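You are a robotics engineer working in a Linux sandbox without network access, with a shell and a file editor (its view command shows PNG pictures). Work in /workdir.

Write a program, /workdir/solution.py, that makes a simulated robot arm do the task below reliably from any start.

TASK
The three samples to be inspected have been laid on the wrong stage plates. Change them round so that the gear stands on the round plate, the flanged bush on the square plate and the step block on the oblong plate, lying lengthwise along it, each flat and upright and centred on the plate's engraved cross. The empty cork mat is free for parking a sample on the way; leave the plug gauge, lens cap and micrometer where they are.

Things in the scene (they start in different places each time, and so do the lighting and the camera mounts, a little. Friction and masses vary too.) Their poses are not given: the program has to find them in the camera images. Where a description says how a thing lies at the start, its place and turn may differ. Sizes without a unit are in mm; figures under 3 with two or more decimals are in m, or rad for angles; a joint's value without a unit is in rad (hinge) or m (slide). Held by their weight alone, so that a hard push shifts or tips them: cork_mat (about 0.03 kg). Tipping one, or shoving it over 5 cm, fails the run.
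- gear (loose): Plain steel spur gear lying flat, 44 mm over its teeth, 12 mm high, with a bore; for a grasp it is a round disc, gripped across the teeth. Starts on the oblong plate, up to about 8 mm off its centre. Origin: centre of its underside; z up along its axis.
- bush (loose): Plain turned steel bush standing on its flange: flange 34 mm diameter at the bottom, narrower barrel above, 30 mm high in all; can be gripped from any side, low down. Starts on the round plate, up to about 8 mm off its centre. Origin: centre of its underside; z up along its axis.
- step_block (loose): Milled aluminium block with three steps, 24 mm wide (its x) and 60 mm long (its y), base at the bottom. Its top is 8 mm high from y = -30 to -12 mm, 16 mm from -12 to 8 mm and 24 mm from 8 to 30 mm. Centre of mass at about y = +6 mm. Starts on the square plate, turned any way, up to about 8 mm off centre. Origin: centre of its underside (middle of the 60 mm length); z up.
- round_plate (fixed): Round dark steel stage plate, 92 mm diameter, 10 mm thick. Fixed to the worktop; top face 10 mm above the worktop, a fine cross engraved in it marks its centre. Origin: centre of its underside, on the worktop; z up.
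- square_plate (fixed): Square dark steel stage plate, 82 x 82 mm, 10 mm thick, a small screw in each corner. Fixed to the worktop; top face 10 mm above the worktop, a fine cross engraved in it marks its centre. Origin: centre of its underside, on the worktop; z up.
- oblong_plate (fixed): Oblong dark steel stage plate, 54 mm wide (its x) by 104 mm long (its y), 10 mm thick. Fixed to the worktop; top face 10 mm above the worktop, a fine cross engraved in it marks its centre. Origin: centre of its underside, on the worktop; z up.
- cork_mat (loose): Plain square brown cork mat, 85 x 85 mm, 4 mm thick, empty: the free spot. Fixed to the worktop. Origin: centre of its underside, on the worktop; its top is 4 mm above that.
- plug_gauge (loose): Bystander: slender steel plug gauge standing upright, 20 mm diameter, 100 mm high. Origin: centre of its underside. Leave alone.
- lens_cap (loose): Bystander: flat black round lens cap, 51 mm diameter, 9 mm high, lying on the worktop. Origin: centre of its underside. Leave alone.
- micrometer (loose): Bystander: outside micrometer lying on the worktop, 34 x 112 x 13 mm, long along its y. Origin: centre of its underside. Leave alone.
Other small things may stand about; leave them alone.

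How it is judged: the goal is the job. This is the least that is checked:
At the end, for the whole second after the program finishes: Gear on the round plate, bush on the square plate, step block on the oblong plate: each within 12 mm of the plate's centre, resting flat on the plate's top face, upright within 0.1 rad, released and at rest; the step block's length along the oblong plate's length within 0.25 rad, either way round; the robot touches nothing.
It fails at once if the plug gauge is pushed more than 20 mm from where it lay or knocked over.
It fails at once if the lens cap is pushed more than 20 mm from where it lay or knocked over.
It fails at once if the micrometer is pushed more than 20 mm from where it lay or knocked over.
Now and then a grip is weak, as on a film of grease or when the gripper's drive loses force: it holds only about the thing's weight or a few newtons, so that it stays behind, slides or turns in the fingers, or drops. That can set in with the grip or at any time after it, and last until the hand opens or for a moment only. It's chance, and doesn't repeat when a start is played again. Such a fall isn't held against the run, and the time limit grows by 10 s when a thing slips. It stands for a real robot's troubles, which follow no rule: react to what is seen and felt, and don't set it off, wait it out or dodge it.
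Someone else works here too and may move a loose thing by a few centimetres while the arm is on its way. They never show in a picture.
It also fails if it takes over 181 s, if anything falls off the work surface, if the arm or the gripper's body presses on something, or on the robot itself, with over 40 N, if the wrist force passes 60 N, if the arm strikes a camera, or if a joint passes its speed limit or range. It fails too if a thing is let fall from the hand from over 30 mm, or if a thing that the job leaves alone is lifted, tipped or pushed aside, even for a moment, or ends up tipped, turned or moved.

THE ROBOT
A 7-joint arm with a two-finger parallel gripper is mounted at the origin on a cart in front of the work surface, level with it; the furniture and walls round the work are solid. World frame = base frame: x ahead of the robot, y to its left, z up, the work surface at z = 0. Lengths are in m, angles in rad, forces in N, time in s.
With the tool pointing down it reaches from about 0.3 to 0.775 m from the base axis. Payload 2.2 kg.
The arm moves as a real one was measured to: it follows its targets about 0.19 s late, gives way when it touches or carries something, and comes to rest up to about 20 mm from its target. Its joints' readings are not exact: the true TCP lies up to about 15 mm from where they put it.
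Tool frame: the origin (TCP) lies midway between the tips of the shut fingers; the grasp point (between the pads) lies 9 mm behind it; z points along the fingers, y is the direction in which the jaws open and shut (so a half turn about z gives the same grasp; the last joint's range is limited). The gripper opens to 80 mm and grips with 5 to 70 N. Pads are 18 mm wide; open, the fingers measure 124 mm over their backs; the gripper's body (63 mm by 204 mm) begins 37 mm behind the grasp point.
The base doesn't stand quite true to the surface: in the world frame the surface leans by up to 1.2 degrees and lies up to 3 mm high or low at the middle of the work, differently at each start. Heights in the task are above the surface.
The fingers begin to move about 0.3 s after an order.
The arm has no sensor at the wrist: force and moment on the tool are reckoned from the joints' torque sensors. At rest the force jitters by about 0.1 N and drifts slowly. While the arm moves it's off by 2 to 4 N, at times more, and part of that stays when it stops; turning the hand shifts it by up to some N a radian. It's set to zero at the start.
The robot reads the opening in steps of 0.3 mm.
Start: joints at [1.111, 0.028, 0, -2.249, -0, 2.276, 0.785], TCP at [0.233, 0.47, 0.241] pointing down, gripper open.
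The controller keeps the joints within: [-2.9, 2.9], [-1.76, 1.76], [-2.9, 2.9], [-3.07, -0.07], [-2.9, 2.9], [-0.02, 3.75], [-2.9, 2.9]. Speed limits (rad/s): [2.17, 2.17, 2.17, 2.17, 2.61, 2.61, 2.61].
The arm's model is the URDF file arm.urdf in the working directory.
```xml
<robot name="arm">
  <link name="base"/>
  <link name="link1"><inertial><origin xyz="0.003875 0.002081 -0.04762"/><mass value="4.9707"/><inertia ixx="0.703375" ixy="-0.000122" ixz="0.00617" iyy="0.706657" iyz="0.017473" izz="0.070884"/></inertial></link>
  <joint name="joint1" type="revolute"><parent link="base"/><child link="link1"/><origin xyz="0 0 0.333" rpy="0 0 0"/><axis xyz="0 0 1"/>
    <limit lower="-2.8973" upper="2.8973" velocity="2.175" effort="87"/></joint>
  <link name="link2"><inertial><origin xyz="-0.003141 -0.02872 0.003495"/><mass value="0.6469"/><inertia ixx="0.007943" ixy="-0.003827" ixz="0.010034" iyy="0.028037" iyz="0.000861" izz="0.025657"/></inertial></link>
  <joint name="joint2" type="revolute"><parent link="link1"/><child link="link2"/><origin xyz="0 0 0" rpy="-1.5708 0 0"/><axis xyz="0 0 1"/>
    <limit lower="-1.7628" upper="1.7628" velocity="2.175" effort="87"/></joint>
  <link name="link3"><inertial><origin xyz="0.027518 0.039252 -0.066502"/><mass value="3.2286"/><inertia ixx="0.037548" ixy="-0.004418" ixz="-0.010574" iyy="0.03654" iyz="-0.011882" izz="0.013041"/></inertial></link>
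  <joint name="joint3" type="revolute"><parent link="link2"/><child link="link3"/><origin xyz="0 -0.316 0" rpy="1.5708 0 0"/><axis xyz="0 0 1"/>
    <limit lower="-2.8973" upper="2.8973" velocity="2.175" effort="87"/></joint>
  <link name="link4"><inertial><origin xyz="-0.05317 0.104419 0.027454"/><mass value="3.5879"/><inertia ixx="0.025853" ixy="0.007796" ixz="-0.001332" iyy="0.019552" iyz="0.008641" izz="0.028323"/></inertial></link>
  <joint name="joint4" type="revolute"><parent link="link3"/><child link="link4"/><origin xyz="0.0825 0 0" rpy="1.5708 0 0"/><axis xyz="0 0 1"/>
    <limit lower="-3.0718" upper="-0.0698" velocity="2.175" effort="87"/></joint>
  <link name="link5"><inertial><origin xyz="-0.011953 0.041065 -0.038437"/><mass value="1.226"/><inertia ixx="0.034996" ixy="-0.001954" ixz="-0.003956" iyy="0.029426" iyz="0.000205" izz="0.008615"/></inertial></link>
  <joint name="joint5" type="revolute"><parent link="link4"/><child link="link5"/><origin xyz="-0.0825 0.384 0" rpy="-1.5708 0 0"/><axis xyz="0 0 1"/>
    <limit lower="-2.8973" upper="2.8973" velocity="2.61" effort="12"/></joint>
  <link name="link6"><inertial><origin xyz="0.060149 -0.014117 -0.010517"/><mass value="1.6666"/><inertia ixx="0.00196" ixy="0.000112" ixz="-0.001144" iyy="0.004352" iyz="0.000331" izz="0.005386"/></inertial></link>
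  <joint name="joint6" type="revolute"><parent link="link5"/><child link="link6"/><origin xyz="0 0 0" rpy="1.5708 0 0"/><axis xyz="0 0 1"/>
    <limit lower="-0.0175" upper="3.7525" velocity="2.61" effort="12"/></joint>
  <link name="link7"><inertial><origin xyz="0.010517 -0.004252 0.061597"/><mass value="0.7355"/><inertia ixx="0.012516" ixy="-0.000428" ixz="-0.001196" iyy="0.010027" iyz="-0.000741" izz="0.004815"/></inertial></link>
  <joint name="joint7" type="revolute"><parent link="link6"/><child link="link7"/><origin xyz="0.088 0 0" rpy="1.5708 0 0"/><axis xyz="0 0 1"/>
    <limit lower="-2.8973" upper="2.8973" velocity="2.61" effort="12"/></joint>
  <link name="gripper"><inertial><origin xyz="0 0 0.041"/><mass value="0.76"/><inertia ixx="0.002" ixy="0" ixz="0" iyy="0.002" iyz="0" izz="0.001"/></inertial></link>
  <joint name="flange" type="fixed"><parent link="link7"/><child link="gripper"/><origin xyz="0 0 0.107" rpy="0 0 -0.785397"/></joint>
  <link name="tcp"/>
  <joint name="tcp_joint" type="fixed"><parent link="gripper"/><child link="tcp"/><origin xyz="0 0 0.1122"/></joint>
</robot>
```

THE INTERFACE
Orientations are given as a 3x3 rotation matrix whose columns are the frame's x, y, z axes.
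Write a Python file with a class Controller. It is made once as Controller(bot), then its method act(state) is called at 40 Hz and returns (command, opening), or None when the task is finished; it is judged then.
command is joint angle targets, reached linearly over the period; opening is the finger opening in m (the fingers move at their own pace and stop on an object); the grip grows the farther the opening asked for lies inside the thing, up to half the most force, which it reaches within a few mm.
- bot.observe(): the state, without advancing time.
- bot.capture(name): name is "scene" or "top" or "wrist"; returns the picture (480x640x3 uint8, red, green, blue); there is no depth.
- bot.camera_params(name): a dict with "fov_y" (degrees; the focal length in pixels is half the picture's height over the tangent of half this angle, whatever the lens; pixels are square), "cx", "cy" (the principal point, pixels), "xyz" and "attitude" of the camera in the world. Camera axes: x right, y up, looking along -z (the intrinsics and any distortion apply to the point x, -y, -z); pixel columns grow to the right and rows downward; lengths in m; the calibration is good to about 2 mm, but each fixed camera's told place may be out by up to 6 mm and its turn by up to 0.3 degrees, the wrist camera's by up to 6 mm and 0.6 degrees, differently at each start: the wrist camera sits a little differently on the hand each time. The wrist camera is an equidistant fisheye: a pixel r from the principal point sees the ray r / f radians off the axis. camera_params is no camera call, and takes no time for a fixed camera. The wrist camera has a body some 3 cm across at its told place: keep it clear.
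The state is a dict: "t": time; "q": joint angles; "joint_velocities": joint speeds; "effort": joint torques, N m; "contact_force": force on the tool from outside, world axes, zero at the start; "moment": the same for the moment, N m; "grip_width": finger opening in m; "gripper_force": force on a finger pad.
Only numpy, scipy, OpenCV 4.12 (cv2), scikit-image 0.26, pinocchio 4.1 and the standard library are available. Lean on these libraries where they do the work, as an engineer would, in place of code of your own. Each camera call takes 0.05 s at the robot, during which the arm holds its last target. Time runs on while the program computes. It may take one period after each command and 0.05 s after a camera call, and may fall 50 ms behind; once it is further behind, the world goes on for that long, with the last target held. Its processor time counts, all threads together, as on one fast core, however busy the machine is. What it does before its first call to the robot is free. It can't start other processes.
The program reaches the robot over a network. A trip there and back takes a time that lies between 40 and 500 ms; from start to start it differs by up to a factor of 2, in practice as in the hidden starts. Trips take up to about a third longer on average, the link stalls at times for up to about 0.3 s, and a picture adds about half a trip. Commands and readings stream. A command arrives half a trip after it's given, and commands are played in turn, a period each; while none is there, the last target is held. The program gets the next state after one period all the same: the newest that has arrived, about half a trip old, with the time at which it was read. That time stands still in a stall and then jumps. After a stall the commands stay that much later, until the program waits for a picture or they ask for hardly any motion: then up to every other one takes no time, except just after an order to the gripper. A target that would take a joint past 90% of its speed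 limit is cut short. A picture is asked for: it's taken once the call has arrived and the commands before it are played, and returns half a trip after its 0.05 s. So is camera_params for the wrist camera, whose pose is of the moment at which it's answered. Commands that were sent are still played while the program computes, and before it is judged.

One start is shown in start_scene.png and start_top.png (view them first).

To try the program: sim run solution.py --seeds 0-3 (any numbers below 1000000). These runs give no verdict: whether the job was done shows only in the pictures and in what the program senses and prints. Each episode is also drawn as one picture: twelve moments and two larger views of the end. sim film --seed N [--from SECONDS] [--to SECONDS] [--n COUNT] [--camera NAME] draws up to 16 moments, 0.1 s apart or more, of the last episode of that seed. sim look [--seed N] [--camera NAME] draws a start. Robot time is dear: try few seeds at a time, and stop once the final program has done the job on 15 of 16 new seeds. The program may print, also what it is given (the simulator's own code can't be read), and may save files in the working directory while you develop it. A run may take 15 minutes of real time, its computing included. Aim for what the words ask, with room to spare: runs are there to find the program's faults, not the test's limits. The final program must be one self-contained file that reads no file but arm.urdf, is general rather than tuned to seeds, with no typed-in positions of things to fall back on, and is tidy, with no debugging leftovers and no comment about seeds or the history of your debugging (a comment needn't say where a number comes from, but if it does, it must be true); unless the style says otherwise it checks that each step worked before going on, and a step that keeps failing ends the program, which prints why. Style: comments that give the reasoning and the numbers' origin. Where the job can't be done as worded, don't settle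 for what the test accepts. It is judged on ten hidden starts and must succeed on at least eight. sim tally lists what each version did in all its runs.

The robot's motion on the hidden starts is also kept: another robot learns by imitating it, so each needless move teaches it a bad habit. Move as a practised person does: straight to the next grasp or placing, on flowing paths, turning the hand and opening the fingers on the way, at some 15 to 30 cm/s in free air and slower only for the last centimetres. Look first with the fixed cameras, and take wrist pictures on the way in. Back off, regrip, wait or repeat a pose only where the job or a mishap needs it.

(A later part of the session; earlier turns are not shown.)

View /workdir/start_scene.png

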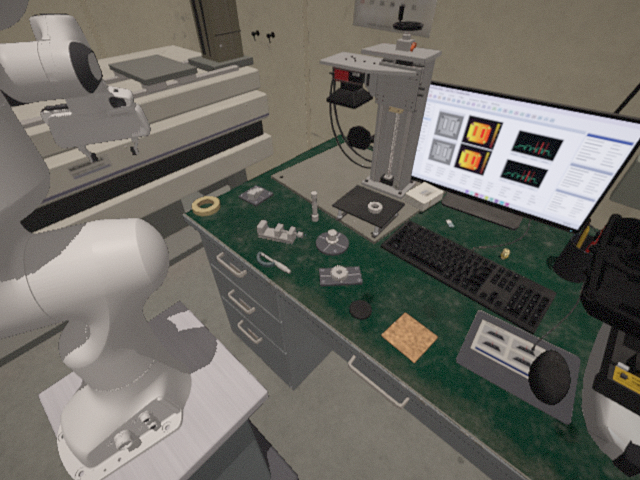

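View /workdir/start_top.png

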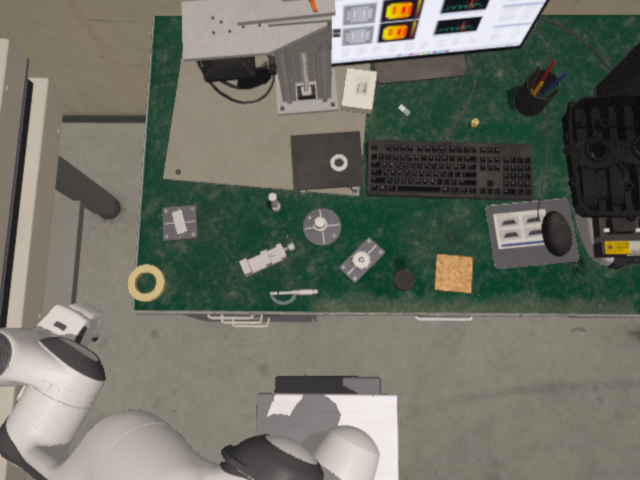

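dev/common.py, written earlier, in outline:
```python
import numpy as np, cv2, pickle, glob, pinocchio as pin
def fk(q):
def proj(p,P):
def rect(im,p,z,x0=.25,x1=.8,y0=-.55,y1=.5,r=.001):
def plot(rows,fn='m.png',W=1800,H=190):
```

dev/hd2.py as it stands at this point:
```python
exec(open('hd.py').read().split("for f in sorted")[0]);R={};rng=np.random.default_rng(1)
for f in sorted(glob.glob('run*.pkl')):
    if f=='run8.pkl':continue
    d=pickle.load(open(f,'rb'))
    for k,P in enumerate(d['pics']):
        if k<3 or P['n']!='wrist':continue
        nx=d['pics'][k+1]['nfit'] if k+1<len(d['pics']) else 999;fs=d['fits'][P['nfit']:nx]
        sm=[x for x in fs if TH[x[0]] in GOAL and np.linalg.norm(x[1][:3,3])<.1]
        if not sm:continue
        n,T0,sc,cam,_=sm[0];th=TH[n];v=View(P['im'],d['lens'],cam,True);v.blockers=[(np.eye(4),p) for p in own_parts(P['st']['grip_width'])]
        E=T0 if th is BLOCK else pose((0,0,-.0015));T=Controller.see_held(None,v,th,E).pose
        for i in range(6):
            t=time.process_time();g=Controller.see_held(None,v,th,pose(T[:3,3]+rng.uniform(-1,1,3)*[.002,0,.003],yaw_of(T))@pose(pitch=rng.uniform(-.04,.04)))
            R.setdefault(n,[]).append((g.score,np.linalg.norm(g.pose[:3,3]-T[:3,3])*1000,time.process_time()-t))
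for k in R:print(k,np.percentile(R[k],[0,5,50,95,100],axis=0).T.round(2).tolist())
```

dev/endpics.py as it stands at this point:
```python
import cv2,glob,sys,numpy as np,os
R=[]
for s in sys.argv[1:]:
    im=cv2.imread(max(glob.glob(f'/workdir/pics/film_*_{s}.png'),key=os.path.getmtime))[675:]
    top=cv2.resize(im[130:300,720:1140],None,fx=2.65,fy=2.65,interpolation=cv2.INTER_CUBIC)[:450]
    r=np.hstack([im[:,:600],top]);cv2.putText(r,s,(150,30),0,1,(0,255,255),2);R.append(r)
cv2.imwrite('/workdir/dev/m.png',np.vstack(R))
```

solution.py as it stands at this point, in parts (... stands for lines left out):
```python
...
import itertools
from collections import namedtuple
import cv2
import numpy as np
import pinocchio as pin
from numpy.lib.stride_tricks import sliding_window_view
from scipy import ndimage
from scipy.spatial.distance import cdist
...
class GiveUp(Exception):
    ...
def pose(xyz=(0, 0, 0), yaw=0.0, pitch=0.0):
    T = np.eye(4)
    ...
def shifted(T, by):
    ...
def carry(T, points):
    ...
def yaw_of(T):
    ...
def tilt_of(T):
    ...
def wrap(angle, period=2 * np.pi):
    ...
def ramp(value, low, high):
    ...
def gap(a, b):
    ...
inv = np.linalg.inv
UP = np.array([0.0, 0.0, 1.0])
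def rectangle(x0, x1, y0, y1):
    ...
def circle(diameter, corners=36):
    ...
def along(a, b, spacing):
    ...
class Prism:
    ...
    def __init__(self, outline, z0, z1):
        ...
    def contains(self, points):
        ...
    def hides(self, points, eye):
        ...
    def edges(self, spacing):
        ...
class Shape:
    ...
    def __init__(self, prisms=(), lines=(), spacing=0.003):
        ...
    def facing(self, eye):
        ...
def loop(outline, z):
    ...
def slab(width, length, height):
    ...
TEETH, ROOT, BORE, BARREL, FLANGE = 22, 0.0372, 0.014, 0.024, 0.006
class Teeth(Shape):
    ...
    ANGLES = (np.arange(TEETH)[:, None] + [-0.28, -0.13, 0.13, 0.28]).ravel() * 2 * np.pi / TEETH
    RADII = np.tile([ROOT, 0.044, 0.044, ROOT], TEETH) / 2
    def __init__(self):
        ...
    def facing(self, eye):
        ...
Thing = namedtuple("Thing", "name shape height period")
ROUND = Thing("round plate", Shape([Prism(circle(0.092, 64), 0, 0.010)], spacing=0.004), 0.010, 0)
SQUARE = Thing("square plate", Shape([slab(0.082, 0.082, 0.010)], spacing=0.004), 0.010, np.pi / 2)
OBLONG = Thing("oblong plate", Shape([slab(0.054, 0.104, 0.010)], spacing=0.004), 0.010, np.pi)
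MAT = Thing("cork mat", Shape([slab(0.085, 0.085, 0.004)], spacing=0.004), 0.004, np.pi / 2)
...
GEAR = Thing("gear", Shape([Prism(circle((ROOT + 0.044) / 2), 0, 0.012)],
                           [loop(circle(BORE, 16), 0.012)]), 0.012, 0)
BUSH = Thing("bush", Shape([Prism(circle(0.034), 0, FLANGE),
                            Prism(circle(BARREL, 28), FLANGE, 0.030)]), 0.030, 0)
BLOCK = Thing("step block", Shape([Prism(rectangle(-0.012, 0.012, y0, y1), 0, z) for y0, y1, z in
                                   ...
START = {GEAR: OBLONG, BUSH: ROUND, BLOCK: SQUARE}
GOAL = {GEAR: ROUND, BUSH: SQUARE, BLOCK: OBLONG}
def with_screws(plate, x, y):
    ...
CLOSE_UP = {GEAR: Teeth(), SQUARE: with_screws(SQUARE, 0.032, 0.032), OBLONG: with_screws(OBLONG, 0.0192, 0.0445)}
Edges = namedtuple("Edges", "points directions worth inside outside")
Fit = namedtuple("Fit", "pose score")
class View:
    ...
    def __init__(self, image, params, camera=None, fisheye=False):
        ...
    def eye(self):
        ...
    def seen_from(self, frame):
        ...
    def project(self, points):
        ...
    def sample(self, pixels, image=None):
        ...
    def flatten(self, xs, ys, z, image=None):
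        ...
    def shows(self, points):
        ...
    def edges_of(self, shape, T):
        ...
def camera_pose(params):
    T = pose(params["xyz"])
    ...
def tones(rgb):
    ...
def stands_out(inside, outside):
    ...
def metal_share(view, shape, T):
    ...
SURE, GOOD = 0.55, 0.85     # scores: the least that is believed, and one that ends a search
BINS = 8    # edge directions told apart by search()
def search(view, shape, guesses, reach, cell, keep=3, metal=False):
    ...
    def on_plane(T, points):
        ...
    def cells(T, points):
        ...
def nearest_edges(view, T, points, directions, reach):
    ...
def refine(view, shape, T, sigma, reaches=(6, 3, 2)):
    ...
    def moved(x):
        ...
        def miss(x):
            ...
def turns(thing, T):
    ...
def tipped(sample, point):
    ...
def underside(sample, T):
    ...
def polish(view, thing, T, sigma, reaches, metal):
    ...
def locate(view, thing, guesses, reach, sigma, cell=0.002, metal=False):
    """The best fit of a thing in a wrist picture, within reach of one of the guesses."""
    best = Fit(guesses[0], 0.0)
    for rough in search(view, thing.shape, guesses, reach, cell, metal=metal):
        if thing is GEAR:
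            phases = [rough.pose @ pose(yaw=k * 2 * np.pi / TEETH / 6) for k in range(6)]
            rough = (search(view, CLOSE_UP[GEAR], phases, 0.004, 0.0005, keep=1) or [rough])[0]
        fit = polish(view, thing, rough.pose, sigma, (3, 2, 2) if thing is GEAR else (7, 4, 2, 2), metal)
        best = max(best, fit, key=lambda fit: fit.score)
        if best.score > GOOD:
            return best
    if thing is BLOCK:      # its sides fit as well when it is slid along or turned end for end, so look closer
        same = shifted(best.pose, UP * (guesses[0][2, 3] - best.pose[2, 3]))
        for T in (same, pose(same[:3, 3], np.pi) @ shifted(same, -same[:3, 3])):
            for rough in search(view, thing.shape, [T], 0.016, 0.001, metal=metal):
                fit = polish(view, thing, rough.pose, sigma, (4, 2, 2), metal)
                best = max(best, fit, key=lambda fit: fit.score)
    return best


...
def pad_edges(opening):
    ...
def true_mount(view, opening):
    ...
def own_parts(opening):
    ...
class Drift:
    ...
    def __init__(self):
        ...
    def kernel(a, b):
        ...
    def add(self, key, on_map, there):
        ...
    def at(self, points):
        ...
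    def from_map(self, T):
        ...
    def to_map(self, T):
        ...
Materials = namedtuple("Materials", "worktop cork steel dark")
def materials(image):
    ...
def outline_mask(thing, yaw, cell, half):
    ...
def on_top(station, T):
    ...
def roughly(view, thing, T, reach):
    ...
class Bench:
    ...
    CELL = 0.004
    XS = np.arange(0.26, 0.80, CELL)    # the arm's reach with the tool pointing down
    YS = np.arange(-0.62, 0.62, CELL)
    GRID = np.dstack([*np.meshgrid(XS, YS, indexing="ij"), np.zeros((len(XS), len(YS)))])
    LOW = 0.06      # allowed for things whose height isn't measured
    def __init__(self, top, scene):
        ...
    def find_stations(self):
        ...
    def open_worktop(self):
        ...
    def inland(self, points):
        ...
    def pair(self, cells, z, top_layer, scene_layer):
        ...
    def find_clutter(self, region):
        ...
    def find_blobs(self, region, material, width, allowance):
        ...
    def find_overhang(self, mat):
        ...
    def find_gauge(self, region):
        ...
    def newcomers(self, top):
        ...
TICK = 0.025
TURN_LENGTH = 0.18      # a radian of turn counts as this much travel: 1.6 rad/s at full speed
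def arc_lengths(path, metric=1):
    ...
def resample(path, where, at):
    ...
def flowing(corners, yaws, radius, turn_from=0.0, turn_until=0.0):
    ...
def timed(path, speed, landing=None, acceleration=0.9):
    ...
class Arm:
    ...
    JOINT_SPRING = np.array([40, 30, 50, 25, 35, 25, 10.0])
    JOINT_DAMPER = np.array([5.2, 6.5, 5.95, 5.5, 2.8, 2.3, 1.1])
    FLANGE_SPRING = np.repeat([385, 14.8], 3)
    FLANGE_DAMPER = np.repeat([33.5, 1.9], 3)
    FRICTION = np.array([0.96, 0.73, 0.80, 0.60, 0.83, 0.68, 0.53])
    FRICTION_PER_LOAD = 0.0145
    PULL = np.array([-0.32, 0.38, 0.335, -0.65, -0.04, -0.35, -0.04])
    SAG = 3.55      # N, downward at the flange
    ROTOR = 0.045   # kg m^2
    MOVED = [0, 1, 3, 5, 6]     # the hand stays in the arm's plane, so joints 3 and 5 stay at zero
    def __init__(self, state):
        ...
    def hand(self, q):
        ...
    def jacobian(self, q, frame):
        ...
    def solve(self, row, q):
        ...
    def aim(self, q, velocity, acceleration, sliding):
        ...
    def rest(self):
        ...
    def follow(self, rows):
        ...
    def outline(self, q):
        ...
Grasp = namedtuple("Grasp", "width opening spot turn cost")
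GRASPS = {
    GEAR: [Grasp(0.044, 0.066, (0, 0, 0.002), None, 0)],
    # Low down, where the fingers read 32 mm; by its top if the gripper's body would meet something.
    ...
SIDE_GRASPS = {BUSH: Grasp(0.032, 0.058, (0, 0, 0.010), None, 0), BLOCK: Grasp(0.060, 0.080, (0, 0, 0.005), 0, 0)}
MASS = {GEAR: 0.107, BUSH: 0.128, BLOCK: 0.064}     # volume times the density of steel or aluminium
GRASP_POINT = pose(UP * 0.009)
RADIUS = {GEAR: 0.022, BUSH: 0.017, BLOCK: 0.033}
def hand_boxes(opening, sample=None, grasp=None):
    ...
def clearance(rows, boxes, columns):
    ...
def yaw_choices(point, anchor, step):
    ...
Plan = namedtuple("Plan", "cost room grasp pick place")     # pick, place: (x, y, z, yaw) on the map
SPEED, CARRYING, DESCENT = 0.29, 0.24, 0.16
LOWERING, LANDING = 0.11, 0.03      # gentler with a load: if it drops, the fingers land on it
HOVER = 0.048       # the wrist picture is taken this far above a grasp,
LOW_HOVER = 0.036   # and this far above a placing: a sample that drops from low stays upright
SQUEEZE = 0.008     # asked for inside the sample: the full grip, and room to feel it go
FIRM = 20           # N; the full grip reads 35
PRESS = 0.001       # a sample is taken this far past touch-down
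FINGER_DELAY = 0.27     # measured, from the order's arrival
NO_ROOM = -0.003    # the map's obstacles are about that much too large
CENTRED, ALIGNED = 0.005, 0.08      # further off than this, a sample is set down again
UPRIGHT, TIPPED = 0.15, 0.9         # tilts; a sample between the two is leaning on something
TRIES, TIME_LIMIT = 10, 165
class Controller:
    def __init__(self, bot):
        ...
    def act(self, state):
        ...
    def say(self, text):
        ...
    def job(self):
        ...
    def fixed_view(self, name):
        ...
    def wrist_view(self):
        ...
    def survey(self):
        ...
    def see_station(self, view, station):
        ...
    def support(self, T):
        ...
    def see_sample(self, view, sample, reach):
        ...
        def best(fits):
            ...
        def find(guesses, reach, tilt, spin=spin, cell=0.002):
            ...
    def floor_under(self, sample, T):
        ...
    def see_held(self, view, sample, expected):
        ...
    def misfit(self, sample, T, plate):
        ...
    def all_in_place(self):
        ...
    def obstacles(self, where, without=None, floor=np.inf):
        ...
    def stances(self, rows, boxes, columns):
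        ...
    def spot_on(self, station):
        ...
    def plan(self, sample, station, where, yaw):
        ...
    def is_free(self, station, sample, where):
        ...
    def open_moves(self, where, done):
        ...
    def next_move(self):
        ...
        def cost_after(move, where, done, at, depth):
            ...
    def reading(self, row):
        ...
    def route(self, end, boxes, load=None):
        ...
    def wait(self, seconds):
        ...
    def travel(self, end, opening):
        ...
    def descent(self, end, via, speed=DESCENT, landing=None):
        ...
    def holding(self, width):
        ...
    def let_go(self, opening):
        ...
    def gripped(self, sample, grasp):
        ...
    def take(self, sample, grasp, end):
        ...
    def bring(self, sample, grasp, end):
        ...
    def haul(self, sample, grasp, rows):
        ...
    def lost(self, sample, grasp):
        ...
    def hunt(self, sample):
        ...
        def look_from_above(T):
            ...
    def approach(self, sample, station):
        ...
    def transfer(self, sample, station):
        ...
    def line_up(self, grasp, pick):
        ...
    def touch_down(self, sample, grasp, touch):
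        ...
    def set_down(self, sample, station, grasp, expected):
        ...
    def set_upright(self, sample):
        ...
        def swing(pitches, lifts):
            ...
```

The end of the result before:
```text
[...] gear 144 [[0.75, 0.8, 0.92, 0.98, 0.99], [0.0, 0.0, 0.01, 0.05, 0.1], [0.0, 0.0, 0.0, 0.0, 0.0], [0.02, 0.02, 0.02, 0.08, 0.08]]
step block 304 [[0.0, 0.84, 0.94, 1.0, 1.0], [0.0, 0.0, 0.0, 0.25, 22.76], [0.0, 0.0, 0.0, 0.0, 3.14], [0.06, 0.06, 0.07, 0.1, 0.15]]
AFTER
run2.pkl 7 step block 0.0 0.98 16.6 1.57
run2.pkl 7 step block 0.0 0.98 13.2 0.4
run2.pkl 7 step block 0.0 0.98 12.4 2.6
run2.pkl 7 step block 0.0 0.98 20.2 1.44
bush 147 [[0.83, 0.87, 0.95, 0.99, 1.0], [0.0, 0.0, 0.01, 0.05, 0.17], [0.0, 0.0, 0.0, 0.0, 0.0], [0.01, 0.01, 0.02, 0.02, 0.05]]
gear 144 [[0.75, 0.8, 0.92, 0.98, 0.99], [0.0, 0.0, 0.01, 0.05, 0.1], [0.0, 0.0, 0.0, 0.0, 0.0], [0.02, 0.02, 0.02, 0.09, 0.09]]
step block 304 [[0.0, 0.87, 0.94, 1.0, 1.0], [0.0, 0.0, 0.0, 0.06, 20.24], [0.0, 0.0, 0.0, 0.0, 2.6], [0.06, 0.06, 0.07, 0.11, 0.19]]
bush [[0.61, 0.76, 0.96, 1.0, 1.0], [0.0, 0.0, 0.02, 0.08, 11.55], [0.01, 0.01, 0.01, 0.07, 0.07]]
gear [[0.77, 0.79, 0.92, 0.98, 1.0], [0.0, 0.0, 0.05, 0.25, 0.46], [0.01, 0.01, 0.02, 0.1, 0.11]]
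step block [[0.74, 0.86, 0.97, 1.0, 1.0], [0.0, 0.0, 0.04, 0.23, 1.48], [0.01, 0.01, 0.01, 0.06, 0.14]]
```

```bash
cd /workdir/dev; cat > b2.py <<'E'
from common import *
import sys,os,time
os.chdir('/workdir');exec(open('solution.py').read());os.chdir('dev')
d=pickle.load(open('run2.pkl','rb'));P=d['pics'][7];x=d['fits'][P['nfit']+1];true=x[1];cam=x[3];print(x[0],x[2])
v=View(P['im'],d['lens'],cam,True);v.blockers=[(cam@inv(d['mount']),p) for p in own_parts(P['st']['grip_width'])]
f=lambda g:(round(float(g.score),2),round(float(gap(g.pose,true)*1000),1),round(float(wrap(yaw_of(g.pose)-yaw_of(true))),2))
for dy in (0,.03,.065):print([f(g) for g in search(v,BLOCK.shape,turns(BLOCK,true@pose(yaw=dy)),.055,.002,keep=8,metal=True)])
IM=[v.image];rng=np.random.default_rng(1)
for fn in sorted(glob.glob('run*.pkl')):
    d=pickle.load(open(fn,'rb'))
    for k,P in enumerate(d['pics']):
        if k<3 or P['n']!='wrist':continue
        nx=d['pics'][k+1]['nfit'] if k+1<len(d['pics']) else 999
        sm=[x for x in d['fits'][P['nfit']:nx] if x[0]=='bush' and np.linalg.norm(x[1][:3,3])<.1]
        if not sm:continue
        v=View(P['im'],d['lens'],sm[0][3],True);v.blockers=[(np.eye(4),p) for p in own_parts(P['st']['grip_width'])]
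        g=Controller.see_held(None,v,BUSH,pose((0,0,-.0015)))
        if g.score<.8:
            print(fn,k,g.score,g.pose[:3,3],sm[0][2],sm[0][1][:3,3]);im=v.image.copy()
            for u in v.project(carry(g.pose,v.edges_of(BUSH.shape,g.pose)[0])):cv2.circle(im,tuple(np.int32(u)),1,(255,0,0),-1)
            IM.append(im)
montage(IM[:6],3,'m.png')
E
OMP_NUM_THREADS=1 python b2.py
```

View /workdir/dev/m.png

```text
step block 0.9840304255485535
[(0.64, 2.0, 0.0), (0.6, 12.2, -3.14), (0.5, 28.6, -0.13), (0.43, 12.6, -3.01), (0.42, 0.0, 0.13), (0.37, 25.3, 3.01), (0.33, 2.0, -0.26), (0.31, 22.1, 0.26)]
[(0.63, 2.0, 0.03), (0.6, 12.2, -3.11), (0.53, 27.9, -0.1), (0.45, 28.6, 3.04), (0.39, 2.0, 0.16), (0.37, 2.8, -0.23), (0.37, 12.6, -2.98), (0.31, 26.0, -2.06)]
[(0.58, 12.2, -3.08), (0.57, 2.0, -0.07), (0.56, 2.0, 0.06), (0.5, 12.0, 3.08), (0.39, 26.8, -0.2), (0.33, 4.0, 0.2), (0.32, 14.6, -2.95), (0.31, 25.6, 2.03)]
run15.pkl 12 0.5907637476921082 [ 0.0059  0.0004 -0.0014] 0.9255813956260681 [ 0.0018  0.0007 -0.0223]
run20.pkl 8 0.7518839836120605 [-0.0007  0.     -0.001 ] 0.7208216190338135 [-0.0007  0.     -0.001 ]
```

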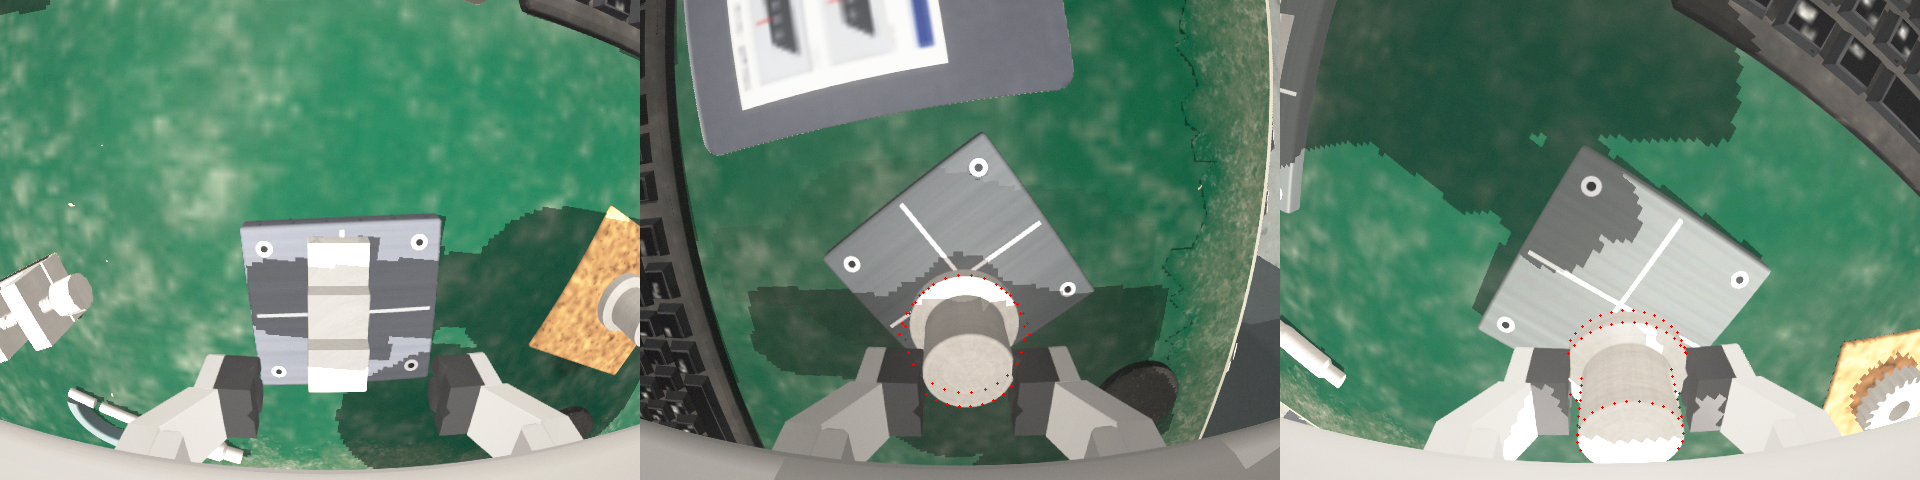

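```bash
cd /workdir/dev; cat > b3.py <<'E'
exec(open('b2.py').read().split('for dy in')[0]);rng=np.random.default_rng(0)
for i in range(10):
    o=rng.uniform(-.022,.022,2);G=turns(BLOCK,pose(true[:3,3]+[*o,0],rng.uniform(0,7)));r=search(v,BLOCK.shape,G,.055,.002,metal=True)
    print((o*1000).round(),[f(g) for g in r],[f(polish(v,BLOCK,g.pose,[.02,.02,.006,.02,.02,.2],(7,4,2,2),True)) for g in r],f(locate(v,BLOCK,G,.055,[.02,.02,.006,.02,.02,.2],metal=True)))
E
OMP_NUM_THREADS=1 python b3.py
```

```text
step block 0.9840304255485535
[  6. -10.] [(0.6, 26.1, 0.06), (0.6, 2.0, -0.07), (0.58, 26.8, -3.09)] [(0.59, 27.0, 0.04), (0.98, 0.0, -0.0), (0.5, 30.0, -3.1)] (0.98, 0.0, -0.0)
[-21.  14.] [(0.61, 2.7, 0.01), (0.58, 13.5, -3.14), (0.52, 24.2, 0.14)] [(0.98, 0.0, -0.0), (0.48, 12.7, -3.12), (0.29, 23.5, 0.11)] (0.98, 0.0, -0.0)
[ 5. 10.] [(0.64, 1.3, 0.04), (0.57, 11.5, -3.1), (0.49, 1.3, -0.09)] [(0.98, 0.0, -0.0), (0.49, 13.5, -3.1), (0.98, 0.0, -0.0)] (0.98, 0.0, -0.0)
[19. 14.] [(0.61, 0.9, 0.05), (0.54, 13.0, -3.09), (0.49, 0.9, -0.08)] [(0.98, 0.0, -0.0), (0.5, 13.6, -3.1), (0.98, 0.0, -0.0)] (0.98, 0.0, -0.0)
[ 16. -21.] [(0.57, 28.2, -0.1), (0.56, 26.4, 0.03), (0.56, 27.3, -3.11)] [(0.32, 27.6, -0.05), (0.48, 26.5, 0.03), (0.5, 30.0, -3.1)] (0.5, 30.0, -3.1)
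[-14.  16.] [(0.61, 3.7, 0.03), (0.55, 14.4, -3.12), (0.5, 24.3, 0.16)] [(0.6, 2.7, -0.0), (0.51, 13.4, -3.11), (0.31, 23.3, 0.13)] (0.98, 0.1, -0.0)
[-9. -3.] [(0.59, 1.0, -0.03), (0.56, 12.9, 3.11), (0.49, 15.2, -3.04)] [(0.98, 0.0, -0.0), (0.56, 13.2, 3.13), (0.43, 15.2, -3.1)] (0.98, 0.0, -0.0)
[-17.   8.] [(0.57, 1.5, -0.02), (0.56, 12.8, 3.12), (0.55, 23.8, 0.11)] [(0.98, 0.0, -0.0), (0.57, 12.3, 3.13), (0.29, 23.5, 0.12)] (0.98, 0.0, -0.0)
[ 5. -5.] [(0.59, 27.5, -0.06), (0.54, 13.0, -3.07), (0.52, 27.6, 3.08)] [(0.37, 27.9, -0.03), (0.46, 13.6, -3.11), (0.37, 26.9, -3.12)] (0.98, 0.1, -0.0)
[21.  8.] [(0.62, 0.9, 0.0), (0.58, 13.0, -3.14), (0.48, 0.9, -0.13)] [(0.98, 0.0, -0.0), (0.57, 12.2, 3.13), (0.98, 0.0, -0.0)] (0.98, 0.0, -0.0)
```

```bash
cd /workdir; sed -i 's/search(view, thing.shape, \[T\], 0.016, 0.001, metal=metal)/search(view, thing.shape, [T], 0.032, 0.001, metal=metal)/' solution.py; cd dev; OMP_NUM_THREADS=1 python bl2.py; OMP_NUM_THREADS=1 python hd2.py | tail -n 1; OMP_NUM_THREADS=1 python off.py x | grep step; cd ..; awk 'length>120' solution.py; sed -n '/^def locate/,/^# -----/p' solution.py
```

```text
run2.pkl 7 step block 0.64 0.98 26.3 0.07
bush 147 [[0.83, 0.87, 0.95, 0.99, 1.0], [0.0, 0.0, 0.01, 0.05, 0.17], [0.0, 0.0, 0.0, 0.0, 0.0], [0.01, 0.01, 0.02, 0.02, 0.05]]
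gear 144 [[0.75, 0.8, 0.92, 0.98, 0.99], [0.0, 0.0, 0.01, 0.05, 0.1], [0.0, 0.0, 0.0, 0.0, 0.0], [0.02, 0.02, 0.02, 0.08, 0.09]]
step block 304 [[0.64, 0.87, 0.94, 1.0, 1.0], [0.0, 0.0, 0.0, 0.05, 26.25], [0.0, 0.0, 0.0, 0.0, 0.07], [0.06, 0.06, 0.07, 0.12, 0.19]]
step block [[0.74, 0.86, 0.97, 1.0, 1.0], [0.0, 0.0, 0.04, 0.23, 1.48], [0.01, 0.01, 0.01, 0.06, 0.14]]
('bush', 'WRONG', 'step block') 52 [0.08] [0.22] [0.32]
('gear', 'WRONG', 'step block') 52 [0.07] [0.18] [0.27]
('step block', '') 52 [0.18 0.   0.   0.05] [0.93 0.01 0.   0.06] [ 1.   19.93  3.14  0.1 ]
('step block', 'EMPTY') 107 [0.] [0.21] [0.86]
('step block', 'WRONG', 'bush') 63 [0.18] [0.27] [0.41]
('step block', 'WRONG', 'gear') 64 [0.09] [0.26] [0.54]
('step block', 'hand') 33 [0.51 0.   0.   0.01] [0.97 0.01 0.   0.01] [1.   0.16 0.   0.05]
def locate(view, thing, guesses, reach, sigma, cell=0.002, metal=False):
    """The best fit of a thing in a wrist picture, within reach of one of the guesses."""
    best = Fit(guesses[0], 0.0)
    for rough in search(view, thing.shape, guesses, reach, cell, metal=metal):
        if thing is GEAR:
            phases = [rough.pose @ pose(yaw=k * 2 * np.pi / TEETH / 6) for k in range(6)]
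            rough = (search(view, CLOSE_UP[GEAR], phases, 0.004, 0.0005, keep=1) or [rough])[0]
        fit = polish(view, thing, rough.pose, sigma, (3, 2, 2) if thing is GEAR else (7, 4, 2, 2), metal)
        best = max(best, fit, key=lambda fit: fit.score)
        if best.score > GOOD:
            return best
    if thing is BLOCK:      # its sides fit as well when it is slid along or turned end for end, so look closer
        same = shifted(best.pose, UP * (guesses[0][2, 3] - best.pose[2, 3]))
        for T in (same, pose(same[:3, 3], np.pi) @ shifted(same, -same[:3, 3])):
            for rough in search(view, thing.shape, [T], 0.032, 0.001, metal=metal):
                fit = polish(view, thing, rough.pose, sigma, (4, 2, 2), metal)
                best = max(best, fit, key=lambda fit: fit.score)
    return best


# ---------------------------------------------------------------- the wrist camera
```

```bash
cd /workdir; grep -n '#' solution.py | grep -v -- '-----' | cut -c1-175; sed -n '/^class Controller/,/# -----.*looking/p;/def touch_down/,/def set_upright/p' solution.py
```

```text
21:cv2.setNumThreads(1)    # processor time is charged for all threads together
132:            for other in prisms:    # no edge shows where a face runs on into another prism
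165:# Sizes the task doesn't give were measured in wrist pictures: the gear's teeth and bore,
166:# the bush's barrel and the height of its flange.
190:# period: the turn after which the thing looks the same (0: it looks the same at any turn).
196:# Seen coarsely the teeth blur into a disc half way between their roots and tips.
214:# What only the wrist camera resolves; the screws' places were measured in its pictures.
233:        self.blockers = []      # (pose, prism) of whatever stands in front of the lens
324:SURE, GOOD = 0.55, 0.85     # scores: the least that is believed, and one that ends a search
325:BINS = 8    # edge directions told apart by search()
342:    slope = np.maximum(slope - np.roll(slope, BINS // 2, 0), 0)     # across less along the edge
466:    if thing is BLOCK:      # its sides fit as well when it is slid along or turned end for end, so look closer
549:    # Steel stands out from whatever lies within some 50 mm (21 pixels) of it.
581:    XS = np.arange(0.26, 0.80, CELL)    # the arm's reach with the tool pointing down
584:    LOW = 0.06      # allowed for things whose height isn't measured
614:            if station is not MAT:      # every plate starts with a sample on its middle
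682:            # Only the outline tells the height, and only the outline can be met from the side.
697:        warm = tones(self.top.flatten(self.XS, self.YS, MAT.height))[..., 2]    # cork stays warm in shade
705:        ring[tuple(np.int32(np.round(circle(10, 16).T + 5)))] = 1      # 20 mm out from the axis
710:            # The shaft may be as bright as the top, so a quarter of the ring is left out.
735:TURN_LENGTH = 0.18      # a radian of turn counts as this much travel: 1.6 rad/s at full speed
755:    # Mirroring through the ends keeps them in place while the rest is smoothed.
782:    window = np.hanning(9)[1:-1]    # eases the changes of acceleration
801:    SAG = 3.55      # N, downward at the flange
802:    ROTOR = 0.045   # kg m^2
803:    MOVED = [0, 1, 3, 5, 6]     # the hand stays in the arm's plane, so joints 3 and 5 stay at zero
812:        self.at = np.r_[T[:3, 3], yaw_of(T)]    # where the hand is meant to be
815:        self.load = 0.0     # kg
869:        for a, b in zip(joints[:-1], joints[1:]):   # the forearm bulges to one side
878:# width: between the pads.  opening: on the way in.  spot: the TCP in the sample's frame.
879:# turn: the hand's yaw against the sample's (None: any).  cost: reluctance, in radians of turning.
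883:    # Low down, where the fingers read 32 mm; by its top if the gripper's body would meet something.
886:    # Best across, by the centre of mass.  The others are for when the gripper's body would meet
887:    # something: high on the top step; off to one side, so that the closing jaws draw the block
888:    # over; or end to end by the 8 mm step.
895:# For a sample lying on its side the jaws close on the axis that it has to be turned about.
897:MASS = {GEAR: 0.107, BUSH: 0.128, BLOCK: 0.064}     # volume times the density of steel or aluminium
904:    boxes = [(-0.010, 0.010, opening / 2 + 0.014, 0),       # finger tips and the gap they close
905:             (-0.012, 0.012, opening / 2 + 0.022, 0.018),   # fingers' backs
906:             (-0.032, 0.032, 0.102, 0.046),                 # body
907:             (0, 0.092, 0.028, 0.072)]                      # camera
931:    middle = np.arctan2(point[1], point[0]) + np.pi / 4     # the yaw with that joint at zero
938:Plan = namedtuple("Plan", "cost room grasp pick place")     # pick, place: (x, y, z, yaw) on the map
941:LOWERING, LANDING = 0.11, 0.03      # gentler with a load: if it drops, the fingers land on it
942:HOVER = 0.048       # the wrist picture is taken this far above a grasp,
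943:LOW_HOVER = 0.036   # and this far above a placing: a sample that drops from low stays upright
944:SQUEEZE = 0.008     # asked for inside the sample: the full grip, and room to feel it go
945:FIRM = 20           # N; the full grip reads 35
946:PRESS = 0.001       # a sample is taken this far past touch-down
947:FINGER_DELAY = 0.27     # measured, from the order's arrival
948:NO_ROOM = -0.003    # the map's obstacles are about that much too large
949:CENTRED, ALIGNED = 0.005, 0.08      # further off than this, a sample is set down again
950:UPRIGHT, TIPPED = 0.15, 0.9         # tilts; a sample between the two is leaning on something
959:        self.drift = Drift()    # from the map to the frame of the joint readings
960:        self.where = {}         # each sample's pose on the map
962:        self.last_seen = None   # the sample that the wrist camera last found in place
963:        self.fallen = set()     # samples that may have tumbled since they were last seen
1030:        if station is MAT:      # it is loose, and may have been moved
1036:            # Part of an outline fits at any distance, so other heights are tried for the rest of it.
1061:        lean = 0.02     # the bench isn't quite level in the frame of the joint readings
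1074:        # What it stands on gives its height better than its size in the picture does.
1081:            # It may be on top of something else, leaning on an edge, or tipped over.
1143:                # These cameras are coarse: well-placed samples read up to 5 mm and 0.13 rad off.
1156:        if 0.018 < floor < np.inf:      # the sample has fallen on to one of them
1202:                    + 1.1 * abs(picks[:, 3:] - places[:, 3]))      # rather turn with the hand empty
1235:        if len(near or moves) == 1:     # finish with what is under the hand before going elsewhere
1252:        # Until the first wrist picture the hand's place on the map is vague.
1277:                # Near its ends a path can't have more room than the ends themselves.
1326:        # A hand that stays high has come down on top of something.
1339:            if left * TICK < FINGER_DELAY + 0.12:   # the fingers start as the hand comes to rest
1347:        held[1, 3] = 0      # the jaws have centred it
1400:        # At first the readings may be 15 mm out; after a fall the sample may be up on something.
1428:            return True     # it has dropped where it was to be parked
1430:            return False    # too far to the side to measure well: go over it and look again
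1456:        # The readings are late: once they show the last millimetres, the load is down.
1488:        # A level sample's height comes from its middle; one that has swung lands on an edge.
1499:        # One that went down in doubt, and the last of all, get a look from above.
1519:        rise = 0.006        # puts the grasp point about level with the middle of either sample
1526:        # What the hand sweeps while it leans both ways, and the reaches at which the arm can do that.
1527:        # The camera faces the base, the way in which the hand leans less.
1543:        inward = np.interp(np.hypot(*place[:2]), (0.4, 0.5), (0.36, 0.51))      # as far as joint 6 allows
1566:        first, second = leans if held[0, 2] > 0 else leans[::-1]    # first towards the sample's top
1577:            yield from self.wait(0.3)   # while it settles
class Controller:
    def __init__(self, bot):
        self.bot = bot
        self.state = bot.observe()
        self.arm = Arm(self.state)
        self.drift = Drift()    # from the map to the frame of the joint readings
        self.where = {}         # each sample's pose on the map
        self.done = set()
        self.last_seen = None   # the sample that the wrist camera last found in place
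        self.fallen = set()     # samples that may have tumbled since they were last seen
        self.home = self.arm.at
        self.steps = self.job()

    def act(self, state):
        self.state = state
        try:
            next(self.steps)
        except StopIteration:
            return None
        except GiveUp as reason:
            self.say(f"giving up: {reason}")
            return None
        return self.arm.target, self.arm.opening

    def say(self, text):
        print(f"{self.state['t']:5.1f} s  {text}")

    def job(self):
        self.survey()
        tries = dict.fromkeys(GOAL, 0)
        while len(self.done) < len(GOAL) or not self.all_in_place():
            sample, station = self.next_move()
            moved = False
            while not moved:
                tries[sample] += 1
                if tries[sample] > TRIES:
                    raise GiveUp(f"the {sample.name} isn't in place after {TRIES} tries")
                if self.state["t"] > TIME_LIMIT:
                    raise GiveUp("out of time")
                moved = yield from self.transfer(sample, station)
        self.say("all three samples are in place")

    # ------------------------------------------------------------ looking
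    def touch_down(self, sample, grasp, touch):
        """Lower the load; whether it landed, still in the hand, at the height expected."""
        start = self.arm.at[2]
        rows = self.descent(touch - [0, 0, PRESS, 0], 0.02, LOWERING, LANDING)
        if not (yield from self.haul(sample, grasp, rows)):
            return False
        # The readings are late: once they show the last millimetres, the load is down.
        for _ in self.wait(1.2):
            q = self.state["q"]
            z = self.arm.hand(q)[2, 3]
            sinking = -self.arm.jacobian(q, self.arm.tcp)[2] @ self.state["joint_velocities"]
            if not self.holding(grasp.width):
                self.lost(sample, grasp)
                break
            if z < touch[2] + 0.003:
                return True
            if z < start - 0.01 and sinking < 0.005 and self.state["contact_force"][2] > 3:
                break
            yield
        return False

    def set_down(self, sample, station, grasp, expected):
        """Look at the sample in the hand and at the station, then set the one on the other."""
        view, hand = self.wrist_view()
        if not self.holding(grasp.width):
            self.lost(sample, grasp)
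            self.see_sample(view, sample, 0.11)
            return False
        fit = self.see_held(view.seen_from(hand), sample, expected)
        held = fit.pose if fit.score > SURE else expected
        view.blockers += [(hand @ held, prism) for prism in sample.shape.prisms]
        seen = self.see_station(view, station)

        goal = self.drift.from_map(self.spot_on(station))
        yaw = self.arm.at[3]
        if sample is BLOCK and station is not MAT:
            yaw += wrap(yaw_of(goal if seen is None else seen) - yaw_of(held) - yaw, np.pi)
        centre = carry(pose(yaw=yaw), held[:3, 3])
        # A level sample's height comes from its middle; one that has swung lands on an edge.
        lowest = held[2, 3] if tilt_of(held) < 0.06 else underside(sample, held)
        touch = np.r_[goal[:2, 3] - centre[:2], goal[2, 3] - min(lowest, 0), yaw]
        landed = yield from self.touch_down(sample, grasp, touch)
        if not self.arm.load:
            return False
        sound = (landed and seen is not None and fit.score > SURE and tilt_of(held) < UPRIGHT
                 and self.state["gripper_force"] > FIRM)
        self.where[sample] = self.drift.to_map(pose(goal[:3, 3], yaw + yaw_of(held)))
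        yield from self.let_go(grasp.opening)
        self.say(f"{sample.name} set down on the {station.name}")
        # One that went down in doubt, and the last of all, get a look from above.
        if not sound:
            self.fallen.add(sample)
        elif station is not MAT and len(self.done) < len(GOAL) - 1:
            self.done.add(sample)
        return True

    def set_upright(self, sample):
```

```bash
cd /workdir; sed -i 's/where the fingers read 32 mm;/where the fingers read about 32 mm;/; s/a sample that drops from low stays upright/a sample that drops from low seldom tumbles/' solution.py; md5sum solution.py; sim run solution.py --seeds 120-123 2>&1 | sed 's/(forces smoothed.*limit)//' | grep -v drawn; python dev/endpics.py 120 121 122 123
```

View /workdir/dev/m.png

```text
7b2854a959df496b456e72cc2a7c8ded  solution.py
seed 120: ran (42.03 s, 0.62 s of it while the program computed)
  peaks : {'wrist_N': 9.25, 'joint_speed': 0.61}
  printed:
     11.1 s  gear set down on the cork mat
     20.9 s  step block set down on the oblong plate
     29.1 s  bush set down on the square plate
     30.4 s  wrist camera: bush 2.3 mm off centre
     37.2 s  gear set down on the round plate
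     39.3 s  wrist camera: gear 1.1 mm off centre
     39.9 s  top camera: step block 3.1 mm off centre
     40.5 s  scene camera: bush 4.1 mm off centre
     40.5 s  all three samples are in place
seed 121: ran (41.14 s, 0.76 s of it while the program computed)
  peaks : {'wrist_N': 8.76, 'joint_speed': 0.62}
  printed:
     10.2 s  step block set down on the cork mat
     14.7 s  the bush slipped out of the fingers
     20.8 s  bush set down on the square plate
     28.8 s  gear set down on the round plate
     38.0 s  step block set down on the oblong plate
     39.2 s  wrist camera: step block 0.9 mm off centre
     39.7 s  top camera: bush 1.1 mm off centre
     39.7 s  top camera: gear 1.6 mm off centre
     39.7 s  all three samples are in place
seed 122: ran (37.56 s, 0.9 s of it while the program computed)
  peaks : {'wrist_N': 7.96, 'joint_speed': 0.41}
  printed:
     10.6 s  bush set down on the cork mat
     17.3 s  gear set down on the round plate
     25.5 s  step block set down on the oblong plate
     34.2 s  bush set down on the square plate
     35.6 s  wrist camera: bush 1.4 mm off centre
     36.1 s  top camera: gear 1.5 mm off centre
     36.1 s  top camera: step block 2.0 mm off centre
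     36.1 s  all three samples are in place
seed 123: ran (37.04 s, 0.69 s of it while the program computed)
  peaks : {'wrist_N': 6.27, 'joint_speed': 0.38}
  printed:
     10.7 s  step block set down on the cork mat
     18.3 s  bush set down on the square plate
     26.8 s  gear set down on the round plate
     33.7 s  step block set down on the oblong plate
     35.0 s  wrist camera: step block 1.3 mm off centre
     35.6 s  top camera: gear 1.3 mm off centre
     35.6 s  top camera: bush 1.8 mm off centre
     35.6 s  all three samples are in place
4 run
```

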